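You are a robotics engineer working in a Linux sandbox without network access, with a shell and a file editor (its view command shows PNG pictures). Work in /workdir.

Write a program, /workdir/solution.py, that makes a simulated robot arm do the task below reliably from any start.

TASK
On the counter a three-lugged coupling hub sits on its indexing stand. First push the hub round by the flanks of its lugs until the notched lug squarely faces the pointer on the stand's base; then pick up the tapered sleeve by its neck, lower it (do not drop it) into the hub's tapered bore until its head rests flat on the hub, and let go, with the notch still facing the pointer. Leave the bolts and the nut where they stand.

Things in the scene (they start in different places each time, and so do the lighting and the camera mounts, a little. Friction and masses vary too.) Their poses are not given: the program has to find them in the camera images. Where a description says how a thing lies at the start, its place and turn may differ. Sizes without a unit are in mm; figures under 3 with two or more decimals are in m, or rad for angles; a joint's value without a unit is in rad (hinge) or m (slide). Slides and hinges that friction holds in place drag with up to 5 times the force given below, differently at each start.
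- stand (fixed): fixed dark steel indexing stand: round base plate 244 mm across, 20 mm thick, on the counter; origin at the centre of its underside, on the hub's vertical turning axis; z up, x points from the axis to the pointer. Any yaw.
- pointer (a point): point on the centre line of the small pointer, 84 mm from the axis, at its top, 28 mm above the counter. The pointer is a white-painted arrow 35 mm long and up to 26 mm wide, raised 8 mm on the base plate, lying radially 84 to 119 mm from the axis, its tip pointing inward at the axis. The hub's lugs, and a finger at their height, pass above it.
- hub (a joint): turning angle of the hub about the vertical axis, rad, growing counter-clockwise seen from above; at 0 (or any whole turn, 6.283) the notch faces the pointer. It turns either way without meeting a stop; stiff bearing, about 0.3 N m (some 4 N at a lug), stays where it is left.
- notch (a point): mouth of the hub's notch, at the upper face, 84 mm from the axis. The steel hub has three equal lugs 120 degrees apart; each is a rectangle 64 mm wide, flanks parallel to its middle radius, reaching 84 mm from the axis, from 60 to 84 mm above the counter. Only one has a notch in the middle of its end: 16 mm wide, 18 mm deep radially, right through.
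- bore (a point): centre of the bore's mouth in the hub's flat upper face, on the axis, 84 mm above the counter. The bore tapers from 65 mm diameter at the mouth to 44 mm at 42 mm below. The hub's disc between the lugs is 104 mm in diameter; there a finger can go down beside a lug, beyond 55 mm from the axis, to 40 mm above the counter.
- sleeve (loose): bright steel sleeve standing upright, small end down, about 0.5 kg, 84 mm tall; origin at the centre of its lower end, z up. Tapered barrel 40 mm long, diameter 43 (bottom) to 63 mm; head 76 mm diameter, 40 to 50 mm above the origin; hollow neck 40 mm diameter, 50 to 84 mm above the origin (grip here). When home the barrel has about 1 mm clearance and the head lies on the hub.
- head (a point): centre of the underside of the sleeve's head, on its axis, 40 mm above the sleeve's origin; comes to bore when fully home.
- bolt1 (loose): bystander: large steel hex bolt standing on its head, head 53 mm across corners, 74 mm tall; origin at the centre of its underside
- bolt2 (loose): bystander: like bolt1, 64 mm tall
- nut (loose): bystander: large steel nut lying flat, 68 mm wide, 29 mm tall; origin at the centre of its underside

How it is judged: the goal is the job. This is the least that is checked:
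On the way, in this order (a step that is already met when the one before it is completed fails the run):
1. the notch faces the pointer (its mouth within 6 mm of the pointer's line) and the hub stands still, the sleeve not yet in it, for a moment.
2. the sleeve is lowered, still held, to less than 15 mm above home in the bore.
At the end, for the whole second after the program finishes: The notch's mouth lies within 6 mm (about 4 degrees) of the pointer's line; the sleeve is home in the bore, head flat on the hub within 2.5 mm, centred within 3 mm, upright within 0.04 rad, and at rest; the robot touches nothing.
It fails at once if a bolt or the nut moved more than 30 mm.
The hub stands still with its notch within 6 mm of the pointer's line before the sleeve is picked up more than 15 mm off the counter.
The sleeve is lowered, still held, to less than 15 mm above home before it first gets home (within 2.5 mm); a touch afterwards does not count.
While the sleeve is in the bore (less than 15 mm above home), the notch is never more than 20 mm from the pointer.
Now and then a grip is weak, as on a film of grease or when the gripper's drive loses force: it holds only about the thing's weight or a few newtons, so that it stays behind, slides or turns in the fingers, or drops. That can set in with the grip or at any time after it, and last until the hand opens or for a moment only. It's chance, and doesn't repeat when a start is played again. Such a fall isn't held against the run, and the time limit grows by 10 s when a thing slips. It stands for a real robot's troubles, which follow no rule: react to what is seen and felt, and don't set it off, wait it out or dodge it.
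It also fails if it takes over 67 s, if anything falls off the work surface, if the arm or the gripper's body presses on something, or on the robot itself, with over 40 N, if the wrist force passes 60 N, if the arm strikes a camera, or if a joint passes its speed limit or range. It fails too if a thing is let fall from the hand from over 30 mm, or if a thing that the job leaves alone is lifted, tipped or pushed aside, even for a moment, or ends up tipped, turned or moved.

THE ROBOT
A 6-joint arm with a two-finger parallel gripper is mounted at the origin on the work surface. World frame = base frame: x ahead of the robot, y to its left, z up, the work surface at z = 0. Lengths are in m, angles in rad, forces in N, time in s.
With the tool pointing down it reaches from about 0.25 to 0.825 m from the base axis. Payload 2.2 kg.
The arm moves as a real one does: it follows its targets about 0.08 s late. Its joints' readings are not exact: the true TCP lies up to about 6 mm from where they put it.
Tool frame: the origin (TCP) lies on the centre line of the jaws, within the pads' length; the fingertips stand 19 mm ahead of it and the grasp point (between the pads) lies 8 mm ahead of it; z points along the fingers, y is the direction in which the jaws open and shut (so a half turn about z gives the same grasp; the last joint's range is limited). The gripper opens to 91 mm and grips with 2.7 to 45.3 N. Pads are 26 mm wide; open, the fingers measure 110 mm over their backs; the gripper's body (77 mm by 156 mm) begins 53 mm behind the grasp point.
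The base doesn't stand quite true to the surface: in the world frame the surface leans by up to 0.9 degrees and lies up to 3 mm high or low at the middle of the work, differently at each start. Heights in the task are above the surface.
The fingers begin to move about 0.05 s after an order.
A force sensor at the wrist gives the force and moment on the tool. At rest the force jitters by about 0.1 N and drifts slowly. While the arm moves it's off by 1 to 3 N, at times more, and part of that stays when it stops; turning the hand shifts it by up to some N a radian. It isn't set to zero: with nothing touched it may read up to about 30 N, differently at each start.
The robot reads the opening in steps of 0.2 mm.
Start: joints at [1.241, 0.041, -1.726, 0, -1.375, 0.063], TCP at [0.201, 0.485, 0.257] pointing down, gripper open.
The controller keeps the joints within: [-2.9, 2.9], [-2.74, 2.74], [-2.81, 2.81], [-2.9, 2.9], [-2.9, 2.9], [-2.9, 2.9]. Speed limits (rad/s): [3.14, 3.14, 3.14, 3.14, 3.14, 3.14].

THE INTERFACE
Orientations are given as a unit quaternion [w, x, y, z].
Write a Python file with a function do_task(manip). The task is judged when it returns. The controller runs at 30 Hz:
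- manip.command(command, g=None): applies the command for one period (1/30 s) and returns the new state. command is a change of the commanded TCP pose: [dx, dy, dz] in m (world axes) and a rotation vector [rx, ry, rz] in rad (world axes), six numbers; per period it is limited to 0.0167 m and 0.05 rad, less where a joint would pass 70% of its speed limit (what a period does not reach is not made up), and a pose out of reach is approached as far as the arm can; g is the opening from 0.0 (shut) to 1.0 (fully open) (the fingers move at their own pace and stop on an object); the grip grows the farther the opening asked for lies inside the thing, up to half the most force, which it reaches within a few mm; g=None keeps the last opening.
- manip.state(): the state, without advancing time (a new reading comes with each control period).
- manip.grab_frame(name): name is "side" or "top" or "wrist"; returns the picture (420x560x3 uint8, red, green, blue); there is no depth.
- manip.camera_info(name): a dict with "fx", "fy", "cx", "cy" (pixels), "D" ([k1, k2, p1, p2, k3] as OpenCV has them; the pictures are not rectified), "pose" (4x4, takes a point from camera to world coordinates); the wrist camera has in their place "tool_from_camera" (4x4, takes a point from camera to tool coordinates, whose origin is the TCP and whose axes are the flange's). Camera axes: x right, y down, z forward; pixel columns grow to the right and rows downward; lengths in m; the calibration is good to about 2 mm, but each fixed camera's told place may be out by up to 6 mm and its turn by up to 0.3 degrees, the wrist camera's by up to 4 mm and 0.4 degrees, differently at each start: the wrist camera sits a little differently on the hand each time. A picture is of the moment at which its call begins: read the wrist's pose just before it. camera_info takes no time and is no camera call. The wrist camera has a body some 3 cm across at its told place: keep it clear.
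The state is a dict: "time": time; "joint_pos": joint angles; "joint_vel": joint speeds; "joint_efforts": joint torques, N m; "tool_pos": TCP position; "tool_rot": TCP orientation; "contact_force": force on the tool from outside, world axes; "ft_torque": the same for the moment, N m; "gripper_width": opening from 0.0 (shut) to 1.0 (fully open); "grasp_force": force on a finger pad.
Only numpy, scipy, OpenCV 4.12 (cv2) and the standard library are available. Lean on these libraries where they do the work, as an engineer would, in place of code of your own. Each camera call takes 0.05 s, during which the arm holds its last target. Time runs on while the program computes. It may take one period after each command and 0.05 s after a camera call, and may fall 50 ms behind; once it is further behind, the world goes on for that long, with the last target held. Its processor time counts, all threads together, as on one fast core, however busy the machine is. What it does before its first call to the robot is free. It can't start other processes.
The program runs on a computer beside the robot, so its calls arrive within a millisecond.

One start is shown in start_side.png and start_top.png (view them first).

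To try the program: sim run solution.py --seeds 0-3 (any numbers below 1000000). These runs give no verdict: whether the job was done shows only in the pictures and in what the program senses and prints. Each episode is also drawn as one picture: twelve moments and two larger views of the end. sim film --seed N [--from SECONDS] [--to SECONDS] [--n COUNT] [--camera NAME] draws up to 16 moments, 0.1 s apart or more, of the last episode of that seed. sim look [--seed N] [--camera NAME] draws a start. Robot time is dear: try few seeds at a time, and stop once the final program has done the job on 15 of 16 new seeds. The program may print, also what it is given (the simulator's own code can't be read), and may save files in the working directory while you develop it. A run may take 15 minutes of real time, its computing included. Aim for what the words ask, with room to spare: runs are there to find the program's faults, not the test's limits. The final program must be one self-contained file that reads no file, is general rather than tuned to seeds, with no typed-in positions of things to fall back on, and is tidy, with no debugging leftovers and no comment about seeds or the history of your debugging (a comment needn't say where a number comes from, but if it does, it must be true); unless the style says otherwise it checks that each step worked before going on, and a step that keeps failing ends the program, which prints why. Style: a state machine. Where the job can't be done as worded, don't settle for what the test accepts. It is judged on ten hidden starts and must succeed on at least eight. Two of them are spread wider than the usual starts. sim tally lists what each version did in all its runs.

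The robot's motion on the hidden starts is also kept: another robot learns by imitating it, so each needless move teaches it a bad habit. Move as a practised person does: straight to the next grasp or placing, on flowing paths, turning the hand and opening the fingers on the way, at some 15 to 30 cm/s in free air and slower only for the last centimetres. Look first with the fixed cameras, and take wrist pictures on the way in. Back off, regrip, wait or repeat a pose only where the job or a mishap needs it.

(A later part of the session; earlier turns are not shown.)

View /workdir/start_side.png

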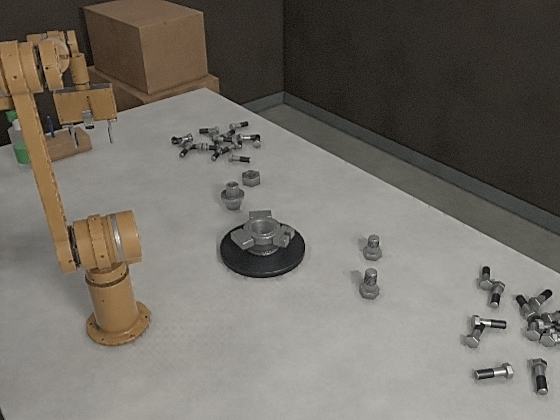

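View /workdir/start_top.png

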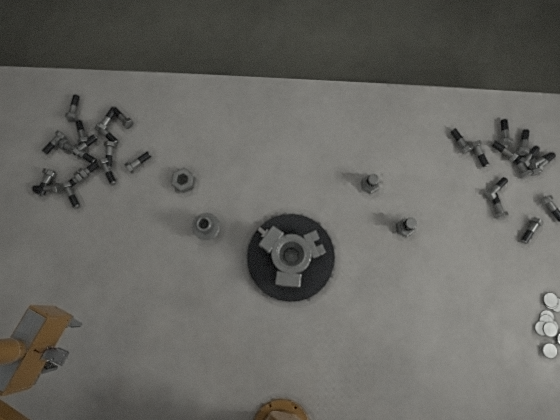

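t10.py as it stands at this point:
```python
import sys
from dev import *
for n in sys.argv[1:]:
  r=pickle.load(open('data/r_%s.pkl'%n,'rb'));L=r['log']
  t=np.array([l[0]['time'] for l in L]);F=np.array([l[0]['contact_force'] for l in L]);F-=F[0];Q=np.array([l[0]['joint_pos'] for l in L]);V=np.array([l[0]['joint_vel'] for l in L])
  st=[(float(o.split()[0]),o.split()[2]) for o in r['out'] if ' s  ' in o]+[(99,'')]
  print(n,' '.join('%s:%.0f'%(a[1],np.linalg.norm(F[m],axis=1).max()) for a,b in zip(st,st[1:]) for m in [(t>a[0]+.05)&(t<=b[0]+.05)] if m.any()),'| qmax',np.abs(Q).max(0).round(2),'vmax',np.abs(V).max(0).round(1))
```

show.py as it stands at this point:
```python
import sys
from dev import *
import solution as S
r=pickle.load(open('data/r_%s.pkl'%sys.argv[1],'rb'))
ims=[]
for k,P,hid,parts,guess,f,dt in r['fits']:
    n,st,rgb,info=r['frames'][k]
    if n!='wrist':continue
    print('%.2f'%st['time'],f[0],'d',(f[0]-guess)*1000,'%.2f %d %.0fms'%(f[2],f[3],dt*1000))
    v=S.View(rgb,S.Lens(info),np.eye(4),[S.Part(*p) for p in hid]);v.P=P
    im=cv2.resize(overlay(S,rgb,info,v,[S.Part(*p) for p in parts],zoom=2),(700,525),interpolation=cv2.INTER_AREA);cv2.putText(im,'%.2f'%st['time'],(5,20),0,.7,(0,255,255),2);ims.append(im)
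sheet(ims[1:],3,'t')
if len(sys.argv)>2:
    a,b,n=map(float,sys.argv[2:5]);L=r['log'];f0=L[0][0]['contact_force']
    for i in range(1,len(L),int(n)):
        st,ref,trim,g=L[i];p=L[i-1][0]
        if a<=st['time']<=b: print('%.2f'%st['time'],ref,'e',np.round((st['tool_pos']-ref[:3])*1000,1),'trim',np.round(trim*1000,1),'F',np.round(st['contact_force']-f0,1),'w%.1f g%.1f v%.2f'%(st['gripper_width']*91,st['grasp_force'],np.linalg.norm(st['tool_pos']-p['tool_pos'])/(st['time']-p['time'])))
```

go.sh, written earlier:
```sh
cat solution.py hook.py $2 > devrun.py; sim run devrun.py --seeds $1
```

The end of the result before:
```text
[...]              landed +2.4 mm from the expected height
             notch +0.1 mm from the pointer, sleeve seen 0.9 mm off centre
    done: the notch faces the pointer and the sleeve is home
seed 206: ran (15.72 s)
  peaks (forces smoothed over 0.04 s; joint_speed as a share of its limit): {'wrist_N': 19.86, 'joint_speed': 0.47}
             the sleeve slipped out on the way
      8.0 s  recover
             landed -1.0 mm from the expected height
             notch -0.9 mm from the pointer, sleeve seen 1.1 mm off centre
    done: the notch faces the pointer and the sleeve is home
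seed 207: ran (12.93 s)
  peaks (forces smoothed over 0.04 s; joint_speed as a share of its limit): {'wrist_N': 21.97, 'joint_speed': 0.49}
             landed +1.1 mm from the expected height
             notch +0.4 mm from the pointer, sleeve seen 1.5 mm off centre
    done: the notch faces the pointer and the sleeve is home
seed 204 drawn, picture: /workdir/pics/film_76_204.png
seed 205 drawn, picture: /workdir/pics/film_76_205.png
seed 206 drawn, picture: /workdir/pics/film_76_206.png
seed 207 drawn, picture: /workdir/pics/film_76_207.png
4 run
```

```bash
cd /workdir; sh go.sh 201 | tee o.txt | grep -E 'peaks|push|reach_sl'; R=$(grep 'rec ' o.txt | awk '{print $2}'); python3 t10.py $R; python3 show.py $R 2.6 6.6 2 | cut -c1-150
```

View /workdir/pics/film_76_206.png

```text
  peaks (forces smoothed over 0.04 s; joint_speed as a share of its limit): {'wrist_N': 47.38, 'joint_speed': 0.48}
      2.7 s  push
      5.4 s  reach_sleeve
18010358 reach_lug:5 push:26 reach_sleeve:19 grip:13 carry:10 seat:11 release:56 | qmax [1.24 0.62 2.22 0.01 1.37 1.93] vmax [0.6 0.7 0.7 0.1 0.5 1.5]
0.17 [ 0.0007 -0.0016  0.001 ] d [ 0.6503 -1.6422  0.955 ] 0.81 123 24ms
1.78 [ 0.4856  0.033  -0.0018  4.5072  0.5744  0.0056 -0.0027] d [ 5.9649 -0.0349 -1.8853  1.9868  1.1435  1.7579 -4.031 ] 0.69 123 63ms
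2.07 [ 0.485   0.0315 -0.0025  4.5046  0.5762  0.0086 -0.0089] d [-0.6035 -1.4762 -0.6317 -2.6011  1.8166  2.9898 -6.2053] 0.67 180 36ms
4.58 [ 0.484   0.0291 -0.0031  6.3836  6.8596  0.0077 -0.0182] d [-1.0047 -2.4361 -0.6746 -5.8012  0.1446 -0.9026 -9.3036] 0.58 96 66ms
4.87 [ 0.4845  0.0291 -0.0031  6.6829  6.8597  0.0058 -0.0209] d [ 0.4584  0.0273  0.0695  1.4959  0.0995 -1.8593 -2.6932] 0.69 127 59ms
5.08 [ 0.4845  0.0289 -0.0031  6.7954  6.8598  0.0056 -0.0222] d [ 0.0029 -0.1525 -0.0684 -1.0321  0.0956 -0.1691 -1.248 ] 0.73 132 63ms
5.43 [ 0.4845  0.0289 -0.0032  6.8622  6.86    0.0054 -0.0226] d [ 0.0529  0.0054 -0.1038 -0.1477  0.2065 -0.2218 -0.4051] 0.71 133 66ms
7.12 [ 0.6543 -0.2401 -0.0047] d [ 3.5455 -8.7968 -2.7464] 0.66 59 38ms
7.33 [ 0.653  -0.2385 -0.0083] d [-1.2594  1.5966 -3.6441] 0.51 72 24ms
9.68 [ 0.5456 -0.0659  0.1124] d [ 0.2048  1.4889 11.2767] 0.70 76 32ms
9.93 [ 0.4858  0.029  -0.0033  6.8601  6.8597  0.0051 -0.0238] d [ 1.3266  0.0742 -0.0988 -2.0818 -0.241  -0.318  -1.2194] 0.80 228 42ms
12.18 [0.4862 0.0283 0.0409] d [ 0.3714 -0.7188  0.204 ] 0.60 96 24ms
12.18 [ 0.4859  0.0295 -0.0031  6.8606  6.8594  0.0072 -0.025 ] d [ 0.0752  0.5161  0.2552  0.4263 -0.3533  2.0679 -1.1812] 0.67 217 36ms
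2.65 [ 0.4711  0.1126  0.081  -0.8714  0.    ] e [ 0.  -0.6  6.7] trim [-2.9 -1.1 -5.6 -1.1  9.6 -1.5] F [ 0.5 -0.1 -0.9] w0.5 g0.0 v0.12
2.72 [ 0.4711  0.1126  0.0765 -0.8714  0.    ] e [-0.9 -0.5  3.3] trim [-2.9 -1.  -5.1 -0.4  9.3 -1.6] F [-0.2 -0.2  0.2] w0.5 g0.0 v0.12
2.78 [ 0.4703  0.1126  0.0765 -0.8581  0.    ] e [-1.3 -0.6 -2.2] trim [-2.6 -0.9 -4.5  0.1  8.4 -1.6] F [ 1.5 -2.1 -0.6] w0.5 g0.0 v0.07
2.85 [ 0.4682  0.1125  0.0765 -0.827   0.    ] e [-0.2 -0.7 -3.7] trim [-2.  -0.7 -3.7  0.6  6.9 -1.6] F [ 2.  -1.1  0.5] w0.5 g0.0 v0.02
2.92 [ 0.4646  0.1119  0.0765 -0.7781  0.    ] e [ 1.8 -0.6 -4.6] trim [-1.4 -0.5 -2.8  1.1  5.5 -2.5] F [ 1.7 -1.3 -0.5] w0.5 g0.0 v0.03
2.98 [ 0.4595  0.1106  0.0765 -0.7114  0.    ] e [ 4.1 -0.1 -4.3] trim [-0.9 -0.2 -1.6  1.7  4.  -3.6] F [ 2.3 -1.1  1.3] w0.5 g0.0 v0.05
3.05 [ 0.4531  0.1083  0.0765 -0.6297  0.    ] e [ 7.2  1.4 -3.3] trim [-0.5  0.2 -0.7  2.2  2.6 -4.8] F [10.5  3.5 -9.4] w0.5 g5.6 v0.04
3.12 [ 0.4467  0.1044  0.0757 -0.5464  0.    ] e [10.1  4.8 -1.3] trim [-0.5  0.2 -0.7  2.2  2.6 -4.8] F [ 12.4   4.5 -10.1] w0.5 g5.7 v0.08
3.18 [ 0.4409  0.0993  0.0744 -0.4631  0.    ] e [9.7 7.6 0.1] trim [-0.5  0.2 -0.7  2.2  2.6 -4.8] F [10.7  6.3 -4. ] w0.5 g5.7 v0.10
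3.25 [ 0.4354  0.0938  0.0742 -0.3797  0.    ] e [9.  9.8 0.2] trim [-0.5  0.2 -0.7  2.2  2.6 -4.8] F [ 7.7 10.8  1.5] w0.5 g6.7 v0.11
3.32 [ 0.43    0.088   0.0743 -0.2964  0.    ] e [ 8.2 11.5  0. ] trim [-0.5  0.2 -0.7  2.2  2.6 -4.8] F [ 4.6 15.5  3.6] w0.5 g7.4 v0.11
3.38 [ 0.4251  0.082   0.0746 -0.2131  0.    ] e [ 7.  12.7 -0.3] trim [-0.5  0.2 -0.7  2.2  2.6 -4.8] F [ 1.7 18.1  5.3] w0.5 g8.0 v0.12
3.45 [ 0.4209  0.0759  0.0752 -0.1297  0.    ] e [ 5.7 13.6 -1. ] trim [-0.5  0.2 -0.7  2.2  2.6 -4.8] F [-4.7 18.4  6.6] w0.5 g8.6 v0.11
3.52 [ 0.4165  0.0696  0.076  -0.0464  0.    ] e [ 5.2 14.3 -1.8] trim [-0.5  0.2 -0.7  2.2  2.6 -4.8] F [-6.9 19.1  3.6] w0.5 g9.0 v0.11
3.58 [0.4127 0.0631 0.0763 0.0369 0.    ] e [ 4.4 14.4 -2. ] trim [-0.5  0.2 -0.7  2.2  2.6 -4.8] F [-3.8 19.5 -0.3] w0.5 g9.0 v0.12
3.65 [0.4102 0.0566 0.0763 0.1203 0.    ] e [ 2.9 14.3 -2.1] trim [-0.5  0.2 -0.7  2.2  2.6 -4.8] F [-5.4 19.8 -1.3] w0.5 g9.2 v0.11
3.72 [0.4084 0.0502 0.0763 0.2036 0.    ] e [ 1.5 14.  -2.2] trim [-0.5  0.2 -0.7  2.2  2.6 -4.8] F [-4.3 17.8  1.5] w0.5 g9.4 v0.11
3.78 [0.4071 0.0438 0.0763 0.2869 0.    ] e [ 0.2 13.8 -2.3] trim [-0.5  0.2 -0.7  2.2  2.6 -4.8] F [-7.5 17.3  3. ] w0.5 g9.7 v0.11
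3.85 [0.4064 0.0374 0.0764 0.3703 0.    ] e [-0.9 13.6 -2.4] trim [-0.5  0.2 -0.7  2.2  2.6 -4.8] F [-10.2  16.8   3.2] w0.5 g9.9 v0.10
3.92 [0.4061 0.0309 0.0766 0.4536 0.    ] e [-2.1 13.4 -2.6] trim [-0.5  0.2 -0.7  2.2  2.6 -4.8] F [-11.   16.6   6. ] w0.5 g10.0 v0.10
3.98 [0.4064 0.0244 0.0771 0.5369 0.    ] e [-3.2 13.1 -3.2] trim [-0.5  0.2 -0.7  2.2  2.6 -4.8] F [-11.1  14.1   6.5] w0.5 g9.8 v0.10
4.05 [0.4072 0.0179 0.0776 0.6203 0.    ] e [-4.3 12.8 -3.8] trim [-0.5  0.2 -0.7  2.2  2.6 -4.8] F [-12.4  13.9   3.3] w0.5 g9.4 v0.10
4.12 [0.4086 0.0115 0.0777 0.7036 0.    ] e [-5.5 12.5 -3.8] trim [-0.5  0.2 -0.7  2.2  2.6 -4.8] F [-11.3  14.9   0.9] w0.5 g8.7 v0.10
4.18 [0.4106 0.0052 0.0776 0.7869 0.    ] e [-6.8 12.2 -3.8] trim [-0.5  0.2 -0.7  2.2  2.6 -4.8] F [-2.3 15.8 -4. ] w0.5 g6.2 v0.10
4.25 [0.414  0.     0.0776 0.8703 0.    ] e [-9.2 11.1 -3.8] trim [-0.5  0.2 -0.7  2.2  2.6 -4.8] F [-0.1 15.7 -0.3] w0.5 g5.6 v0.09
4.32 [ 0.418  -0.0047  0.0776  0.9536  0.    ] e [-11.6   9.9  -4. ] trim [-0.5  0.2 -0.7  2.2  2.6 -4.8] F [-16.2   7.5  16.4] w0.5 g8.5 v0.09
4.38 [ 0.4216 -0.0106  0.0798  1.0369  0.    ] e [-13.2  10.1  -6.3] trim [-0.5  0.2 -0.7  2.2  2.6 -4.8] F [-19.1   3.9  14.1] w0.5 g8.9 v0.09
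4.45 [ 0.4259 -0.0165  0.0818  1.1203  0.    ] e [-14.9  10.   -8.1] trim [-0.5  0.2 -0.7  2.2  2.6 -4.8] F [-15.7   4.8   1.4] w0.5 g7.5 v0.10
4.52 [ 0.4309 -0.0217  0.0818  1.2036  0.    ] e [-16.9   9.4  -8. ] trim [-0.5  0.2 -0.7  2.2  2.6 -4.8] F [-13.6   6.   -3. ] w0.5 g7.0 v0.10
4.58 [ 0.4364 -0.0263  0.0816  1.2869  0.    ] e [-18.8   8.4  -7.9] trim [-0.5  0.2 -0.7  2.2  2.6 -4.8] F [-19.    1.    2.1] w0.5 g8.0 v0.10
4.70 [ 0.4418 -0.0309  0.0814  1.3703  0.    ] e [-17.7   5.4  -7.7] trim [-0.5  0.2 -0.7  2.2  2.6 -4.8] F [-21.1  -1.9   6.7] w0.5 g9.4 v0.06
4.77 [ 0.4464 -0.0346  0.0817  1.4395  0.    ] e [-18.7   5.2  -8.1] trim [-0.5  0.2 -0.7  2.2  2.6 -4.8] F [-19.5  -4.    4.3] w0.5 g9.2 v0.09
4.83 [ 0.4504 -0.0375  0.0817  1.4916  0.    ] e [-18.1   4.1  -8.1] trim [-0.5  0.2 -0.7  2.2  2.6 -4.8] F [-19.7  -5.2   1.8] w0.5 g9.4 v0.09
4.95 [ 0.4535 -0.0397  0.0815  1.5307  0.    ] e [-15.1   1.7  -8. ] trim [-0.5  0.2 -0.7  2.2  2.6 -4.8] F [-18.8  -4.8   2.6] w0.5 g9.6 v0.06
5.02 [ 0.4553 -0.0411  0.0813  1.56    0.    ] e [-15.2   2.   -7.8] trim [-0.5  0.2 -0.7  2.2  2.6 -4.8] F [-19.8  -5.    4. ] w0.5 g9.7 v0.03
5.08 [ 0.4569 -0.0421  0.0813  1.5821  0.    ] e [-14.8   1.8  -7.9] trim [-0.5  0.2 -0.7  2.2  2.6 -4.8] F [-18.5  -4.5   4.2] w0.5 g9.3 v0.03
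5.20 [ 0.4579 -0.0428  0.0813  1.5987  0.    ] e [-13.8   1.3  -7.9] trim [-0.5  0.2 -0.7  2.2  2.6 -4.8] F [-18.7  -4.7   3.3] w0.5 g9.3 v0.01
5.27 [ 0.4587 -0.0433  0.0812  1.6112  0.    ] e [-13.8   1.3  -7.7] trim [-0.5  0.2 -0.7  2.2  2.6 -4.8] F [-18.6  -3.7   3. ] w0.5 g9.1 v0.01
5.33 [ 0.4593 -0.0436  0.081   1.6205  0.    ] e [-13.6   1.1  -7.6] trim [-0.5  0.2 -0.7  2.2  2.6 -4.8] F [-18.8  -4.    3.7] w0.5 g9.1 v0.01
5.40 [ 0.4596 -0.0438  0.081   1.6238  0.    ] e [-13.1   0.9  -7.6] trim [-0.5  0.2 -0.7  2.2  2.6 -4.8] F [-18.5  -4.9   3.6] w0.5 g9.2 v0.01
5.52 [ 0.4586 -0.0437  0.0809  1.6238  0.    ] e [-11.7   0.7  -7.5] trim [ 0.2  0.1  0.1  1.5  1.9 -4.1] F [-18.3  -4.3   3.6] w0.5 g9.1 v0.00
5.58 [ 0.4556 -0.0437  0.0807  1.6238  0.    ] e [-8.7  0.6 -7.3] trim [ 1.6 -0.1  1.5  0.   0.4 -2.6] F [-18.1  -3.1   3.4] w0.5 g8.9 v0.00
5.65 [ 0.4488 -0.0436  0.0802  1.6238  0.    ] e [-1.8  0.5 -6.2] trim [ 3.1 -0.2  2.9 -1.4 -1.  -1.2] F [-12.5  -1.6 -10. ] w0.5 g6.1 v0.02
5.72 [ 0.4427 -0.0435  0.0807  1.6238  0.    ] e [ 4.2  0.4 -3.4] trim [ 4.5 -0.4  4.3 -2.9 -2.4  0.2] F [-1.9  1.3 -0.9] w0.5 g0.8 v0.06
5.78 [ 0.4395 -0.0434  0.0843  1.6238  0.    ] e [ 7.1 -0.3 -2. ] trim [ 4.9 -0.4  4.7 -4.2 -3.9  1.7] F [-2.2  0.9  0.6] w0.5 g0.0 v0.08
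5.85 [ 0.4388 -0.0434  0.0916  1.6238  0.    ] e [ 7.4 -1.  -3.7] trim [ 3.9 -0.3  4.1 -4.8 -4.2  3.1] F [ 0.1 -0.3 -0.5] w0.5 g0.0 v0.09
5.92 [ 0.4388 -0.0434  0.1024  1.6238  0.    ] e [ 5.  -0.9 -7.4] trim [ 2.5 -0.1  2.9 -4.8 -2.8  4.2] F [ 0.1 -0.2 -0.4] w0.5 g0.0 v0.12
5.98 [ 0.4388 -0.0434  0.1168  1.6238  0.    ] e [  1.2  -0.5 -13.9] trim [ 1.5  0.1  1.8 -4.5 -1.7  4.7] F [-0.1  0.1  0.6] w0.5 g0.0 v0.14
6.05 [ 0.4391 -0.0437  0.1317  1.6238  0.    ] e [ -3.1   0.2 -18.7] trim [ 1.5  0.2  1.4 -4.2 -2.1  4.8] F [-1.9  1.1 -0.3] w0.5 g0.0 v0.18
6.12 [ 0.4415 -0.0458  0.144   1.6238  0.    ] e [ -5.5   2.3 -17.4] trim [ 2.3  0.2  1.7 -4.  -3.6  4.7] F [-2.3  1.3  1.8] w0.5 g0.0 v0.21
6.18 [ 0.4462 -0.0501  0.1545  1.6238  0.    ] e [ -6.8   5.8 -14.4] trim [ 2.9  0.2  2.2 -3.7 -4.8  4. ] F [-0.4  0.7  0.7] w2.8 g0.0 v0.21
6.25 [ 0.4536 -0.0566  0.1638  1.6238  0.    ] e [ -8.6   9.  -11.5] trim [ 3.1 -0.1  2.5 -3.4 -5.4  2.6] F [-1.5  1.2 -0.1] w9.0 g0.0 v0.21
6.32 [ 0.464  -0.0658  0.1716  1.6238  0.    ] e [-11.1  12.1  -7.8] trim [ 3.1 -0.5  2.5 -3.1 -5.   1.2] F [-1.   0.1 -0.6] w16.0 g0.0 v0.23
6.38 [ 0.4768 -0.0772  0.1775  1.6238  0.    ] e [-13.6  14.4  -4.7] trim [ 2.8 -0.8  1.9 -2.7 -3.7 -0.3] F [-0.7 -0.9  0.9] w23.4 g0.0 v0.25
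6.45 [ 0.4904 -0.0892  0.1813  1.6238  0.    ] e [-14.8  15.2  -2.3] trim [ 2.5 -1.1  1.3 -2.3 -2.3 -1.7] F [0.3 0.1 0.3] w30.7 g0.0 v0.27
6.52 [ 0.5041 -0.1014  0.1834  1.6238  0.    ] e [-15.2  15.1  -0.9] trim [ 2.1 -1.2  0.7 -1.8 -0.8 -2.7] F [ 0.8  0.5 -0.9] w38.0 g0.0 v0.28
6.58 [ 0.518  -0.1136  0.1844  1.6238  0.    ] e [-15.7  14.9  -0.3] trim [ 1.8 -1.3  0.3 -1.4  0.3 -3.2] F [ 0.   0.1 -0.4] w45.4 g0.0 v0.28
```

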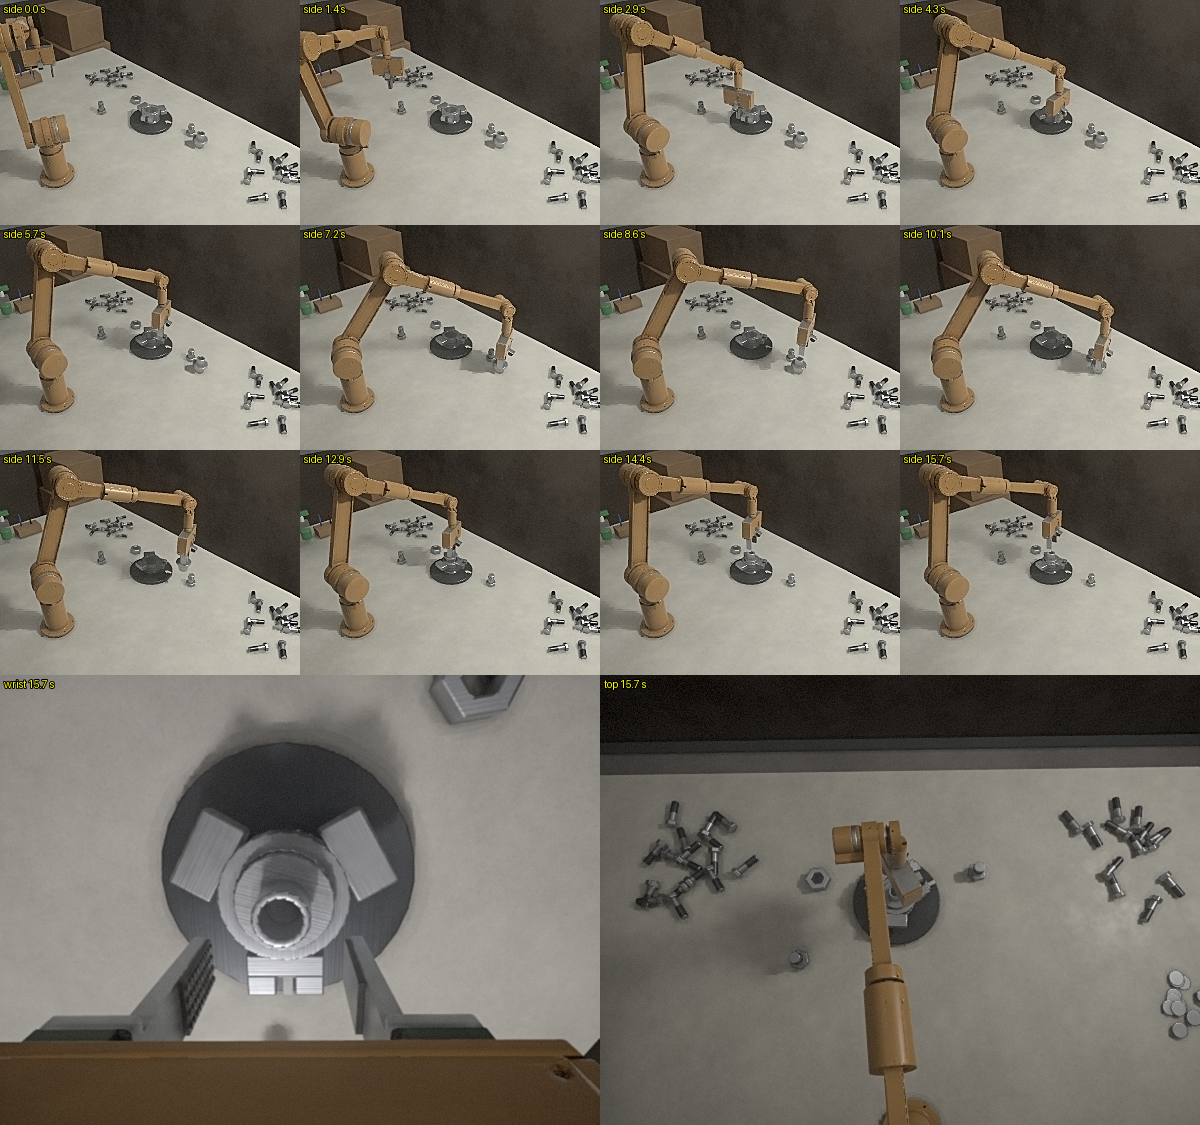

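```bash
cd /workdir; python3 show.py 18010358 7.5 8.6 2 | tail -16 | cut -c1-150; python3 show.py 18010358 10.9 11.9 1 | tail -30 | cut -c1-150
```

View /workdir/pics/t.png

```text
7.55 [ 0.6532 -0.2386  0.0967  1.6238  0.    ] e [ 3.7 -1.3 15.4] trim [ 2.6 -2.3 -1.3  1.1 -3.5 -3.4] F [0.2 0.1 0.9] w66.1 g0.0 v0.16
7.62 [ 0.6531 -0.2385  0.0889  1.6238  0.    ] e [ 4.5 -1.6 13.2] trim [ 1.7 -1.9 -2.1  1.4 -2.2 -3.2] F [ 0.6 -1.  -0.2] w66.1 g0.0 v0.15
7.68 [ 0.653  -0.2385  0.0814  1.6238  0.    ] e [ 3.6 -1.1 11.1] trim [ 0.6 -1.6 -2.8  1.7 -0.7 -3.1] F [-0.5  0.1 -0.4] w66.1 g0.0 v0.14
7.75 [ 0.653  -0.2385  0.0742  1.6238  0.    ] e [ 2.3 -0.5  9.1] trim [-0.1 -1.4 -3.2  1.7  0.6 -3. ] F [-1.   0.4  0.7] w66.1 g0.0 v0.14
7.82 [ 0.653  -0.2385  0.0694  1.6238  0.    ] e [ 1.  -0.3  5.3] trim [-0.6 -1.3 -3.2  1.4  1.4 -2.8] F [-0.7  0.2  0.3] w66.1 g0.0 v0.12
7.88 [ 0.653  -0.2385  0.0677  1.6238  0.    ] e [-0.3 -0.3  0.8] trim [-0.8 -1.2 -3.   0.9  1.5 -2.6] F [-0.5 -0.1 -0.1] w66.1 g0.0 v0.08
7.95 [ 0.653  -0.2385  0.0677  1.6238  0.    ] e [-0.  -0.5 -1.1] trim [-0.7 -1.1 -2.5  0.2  1.1 -2.2] F [1.3 0.5 5.9] w65.5 g3.1 v0.02
8.02 [ 0.653  -0.2385  0.0677  1.6238  0.    ] e [ 0.5 -0.7 -1. ] trim [-0.7 -1.  -2.3 -0.3  1.3 -1.7] F [1.7 0.3 6.5] w60.9 g3.3 v0.01
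8.08 [ 0.653  -0.2385  0.0677  1.6238  0.    ] e [ 0.5 -0.7 -1.1] trim [-0.8 -0.9 -2.  -0.7  1.6 -1.3] F [1.8 0.  5.7] w54.1 g2.9 v0.00
8.15 [ 0.653  -0.2385  0.0677  1.6238  0.    ] e [ 0.3 -0.6 -1. ] trim [-0.9 -0.7 -1.8 -1.1  2.  -0.9] F [-5.3  1.  11.6] w46.8 g6.0 v0.01
8.22 [ 0.653  -0.2385  0.0677  1.6238  0.    ] e [ 0.4 -0.7 -1. ] trim [-1.  -0.5 -1.5 -1.5  2.3 -0.5] F [-2.3 -0.1 10.8] w39.5 g5.9 v0.00
8.28 [ 0.653  -0.2385  0.0686  1.6238  0.    ] e [ 0.4 -0.7 -1.9] trim [-1.1 -0.4 -1.3 -1.9  2.6 -0. ] F [-1.4  0.2 10.1] w39.2 g22.9 v0.00
8.35 [ 0.653  -0.2385  0.0716  1.6238  0.    ] e [ 0.4 -0.7 -4.9] trim [-1.2 -0.2 -1.1 -2.3  2.9  0.4] F [-0.6 -0.2  6.5] w39.2 g22.6 v0.00
8.42 [ 0.653  -0.2385  0.0786  1.6238  0.    ] e [ -0.4  -0.4 -11.4] trim [-1.3 -0.  -0.6 -2.8  3.3  0.8] F [ 1.  -0.2 -5. ] w39.2 g22.6 v0.03
8.48 [ 0.653  -0.2385  0.0891  1.6238  0.    ] e [ -3.3   0.6 -17.9] trim [-1.  -0.   0.4 -3.5  2.6  1.2] F [-1.1 -0.3 -5. ] w39.2 g22.6 v0.09
8.55 [ 0.653  -0.2385  0.103   1.6238  0.    ] e [ -6.2   1.1 -23.2] trim [-0.1 -0.2  1.9 -4.9  1.1  1.7] F [-0.4  0.7 -5.7] w39.2 g22.6 v0.15
10.92 [0.4861 0.0268 0.1185 1.6238 0.    ] e [-0.3  0.8  2.4] trim [-0.3 -0.9 -0.8 -1.2  0.7 -0.7] F [-0.8  0.5 -3.7] w39.2 g22.7 v0.05
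10.95 [0.4861 0.0268 0.1177 1.6238 0.    ] e [-0.4  0.6  1.9] trim [-0.3 -0.9 -0.8 -1.2  0.7 -0.7] F [-0.7  0.1 -3.9] w39.2 g22.6 v0.04
10.98 [0.4861 0.0268 0.1171 1.6238 0.    ] e [-0.4  0.4  1.4] trim [-0.3 -0.9 -0.8 -1.2  0.7 -0.7] F [-0.7 -0.1 -3.7] w39.2 g22.6 v0.03
11.02 [0.4861 0.0268 0.1165 1.6238 0.    ] e [-0.4  0.3  1.1] trim [-0.3 -0.9 -0.8 -1.2  0.7 -0.7] F [-0.9 -0.4 -3.5] w39.2 g22.6 v0.03
11.05 [0.4861 0.0268 0.1159 1.6238 0.    ] e [-0.4  0.2  1.1] trim [-0.3 -0.9 -0.8 -1.2  0.7 -0.7] F [-0.7 -0.3 -3.5] w39.2 g22.6 v0.02
11.08 [0.4861 0.0268 0.1153 1.6238 0.    ] e [-0.3  0.1  1.1] trim [-0.3 -0.9 -0.8 -1.2  0.7 -0.7] F [-0.6 -0.6 -3.4] w39.2 g22.6 v0.02
11.12 [0.4861 0.0268 0.1147 1.6238 0.    ] e [-0.2 -0.   1.2] trim [-0.3 -0.9 -0.8 -1.2  0.7 -0.7] F [-0.3 -0.2 -4. ] w39.2 g22.6 v0.02
11.15 [0.4861 0.0268 0.1141 1.6238 0.    ] e [-0.1 -0.1  1.3] trim [-0.3 -0.9 -0.8 -1.2  0.7 -0.7] F [-0.1  0.3 -3.7] w39.2 g22.6 v0.02
11.18 [0.4861 0.0268 0.1135 1.6238 0.    ] e [-0.1 -0.2  1.4] trim [-0.3 -0.9 -0.8 -1.2  0.7 -0.7] F [-0.3  0.3 -3.9] w39.2 g22.6 v0.02
11.22 [0.4861 0.0268 0.1129 1.6238 0.    ] e [-0.  -0.3  1.4] trim [-0.3 -0.9 -0.8 -1.2  0.7 -0.7] F [-0.3  0.3 -3.8] w39.2 g22.6 v0.02
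11.25 [0.4861 0.0268 0.1123 1.6238 0.    ] e [-0.  -0.3  1.4] trim [-0.3 -0.9 -0.8 -1.2  0.7 -0.7] F [-0.1  0.2 -4. ] w39.2 g22.6 v0.02
11.28 [0.4861 0.0268 0.1117 1.6238 0.    ] e [-0.1 -0.4  1.4] trim [-0.3 -0.9 -0.8 -1.2  0.7 -0.7] F [-0.7 -0.1 -3.5] w39.2 g22.6 v0.02
11.32 [0.4861 0.0268 0.1111 1.6238 0.    ] e [-0.  -0.4  1.7] trim [-0.3 -0.9 -0.8 -1.2  0.7 -0.7] F [-2.6 -0.   4.8] w39.2 g24.6 v0.01
11.35 [0.4861 0.0268 0.1105 1.6238 0.    ] e [-0.  -0.4  2.3] trim [-0.3 -0.9 -0.8 -1.2  0.7 -0.7] F [-4.8  0.2 10. ] w39.2 g26.2 v0.00
11.38 [0.4861 0.0268 0.1135 1.6238 0.    ] e [-0.  -0.4 -0.8] trim [-0.3 -0.9 -0.8 -1.2  0.7 -0.7] F [-5.5  0.4 11.5] w39.2 g26.8 v0.00
11.42 [0.4861 0.0268 0.1135 1.6238 0.    ] e [-0.1 -0.4 -0.8] trim [-0.3 -0.9 -0.8 -1.2  0.7 -0.7] F [-6.9  0.5 12.4] w39.5 g9.8 v0.00
11.45 [0.4861 0.0268 0.1135 1.6238 0.    ] e [-0.  -0.4 -0.8] trim [-0.3 -0.9 -0.8 -1.2  0.7 -0.7] F [-5.6  1.2 11.7] w41.4 g5.7 v0.00
11.48 [0.4861 0.0268 0.1135 1.6238 0.    ] e [-0.9 -0.5 -0.7] trim [-0.3 -0.9 -0.8 -1.2  0.7 -0.7] F [-16.7   1.3  23.3] w44.2 g11.2 v0.02
11.52 [0.4861 0.0268 0.1135 1.6238 0.    ] e [-2.3 -0.6 -0.6] trim [-0.3 -0.9 -0.8 -1.2  0.7 -0.7] F [-24.8   2.7  32.3] w47.5 g15.6 v0.04
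11.55 [0.4861 0.0268 0.1135 1.6238 0.    ] e [-3.7 -0.7 -0.5] trim [-0.3 -0.9 -0.8 -1.2  0.7 -0.7] F [-31.3   2.3  37.3] w50.8 g18.2 v0.04
11.58 [0.4861 0.0268 0.1145 1.6238 0.    ] e [-5.1 -0.7 -1.2] trim [ 0.1 -0.8 -0.7 -1.1 -0.  -0.7] F [-37.8   1.5  41. ] w54.4 g20.0 v0.04
11.62 [0.4861 0.0268 0.1154 1.6238 0.    ] e [-4.2 -0.8 -2.1] trim [ 0.8 -0.7 -0.7 -1.  -0.7 -0.7] F [-12.5  -0.5  18.2] w58.1 g9.0 v0.03
11.65 [0.4861 0.0268 0.1173 1.6238 0.    ] e [-3.6 -0.7 -4. ] trim [ 1.3 -0.6 -0.7 -1.  -1.5 -0.6] F [-10.1  -0.8  15.1] w61.7 g7.3 v0.02
11.68 [0.4861 0.0268 0.1202 1.6238 0.    ] e [-3.6 -0.7 -6.9] trim [ 1.7 -0.6 -0.6 -0.9 -2.2 -0.5] F [-10.6  -0.5  14.5] w63.8 g7.1 v0.00
11.72 [0.4861 0.0268 0.1239 1.6238 0.    ] e [ -3.4  -0.6 -10.5] trim [ 2.1 -0.5 -0.4 -0.9 -2.9 -0.5] F [-2.5 -0.2  2.1] w64.8 g1.4 v0.01
11.75 [0.4861 0.0268 0.1285 1.6238 0.    ] e [ -3.   -0.6 -14.4] trim [ 2.5 -0.4  0.  -0.9 -3.6 -0.4] F [-0.6 -0.4 -0.6] w65.4 g0.0 v0.03
11.78 [0.4861 0.0268 0.1339 1.6238 0.    ] e [ -2.1  -0.5 -17.5] trim [ 2.9 -0.3  0.6 -0.9 -4.3 -0.3] F [ 1.  -0.1 -0.8] w65.7 g0.0 v0.07
11.82 [0.4861 0.0268 0.1401 1.6238 0.    ] e [ -2.   -0.5 -19.6] trim [ 3.1 -0.3  1.3 -0.9 -5.1 -0.3] F [-1.2  0.2  1. ] w65.9 g0.0 v0.12
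11.85 [0.4861 0.0268 0.1472 1.6238 0.    ] e [ -1.6  -0.4 -20.8] trim [ 3.4 -0.2  2.  -1.  -5.8 -0.2] F [-1.5  1.6  1.1] w65.9 g0.0 v0.18
11.88 [0.4861 0.0268 0.1549 1.6238 0.    ] e [ -0.9  -0.3 -21.5] trim [ 3.6 -0.2  2.7 -1.  -6.5 -0.1] F [0.1 1.5 0.4] w65.9 g0.0 v0.21
```

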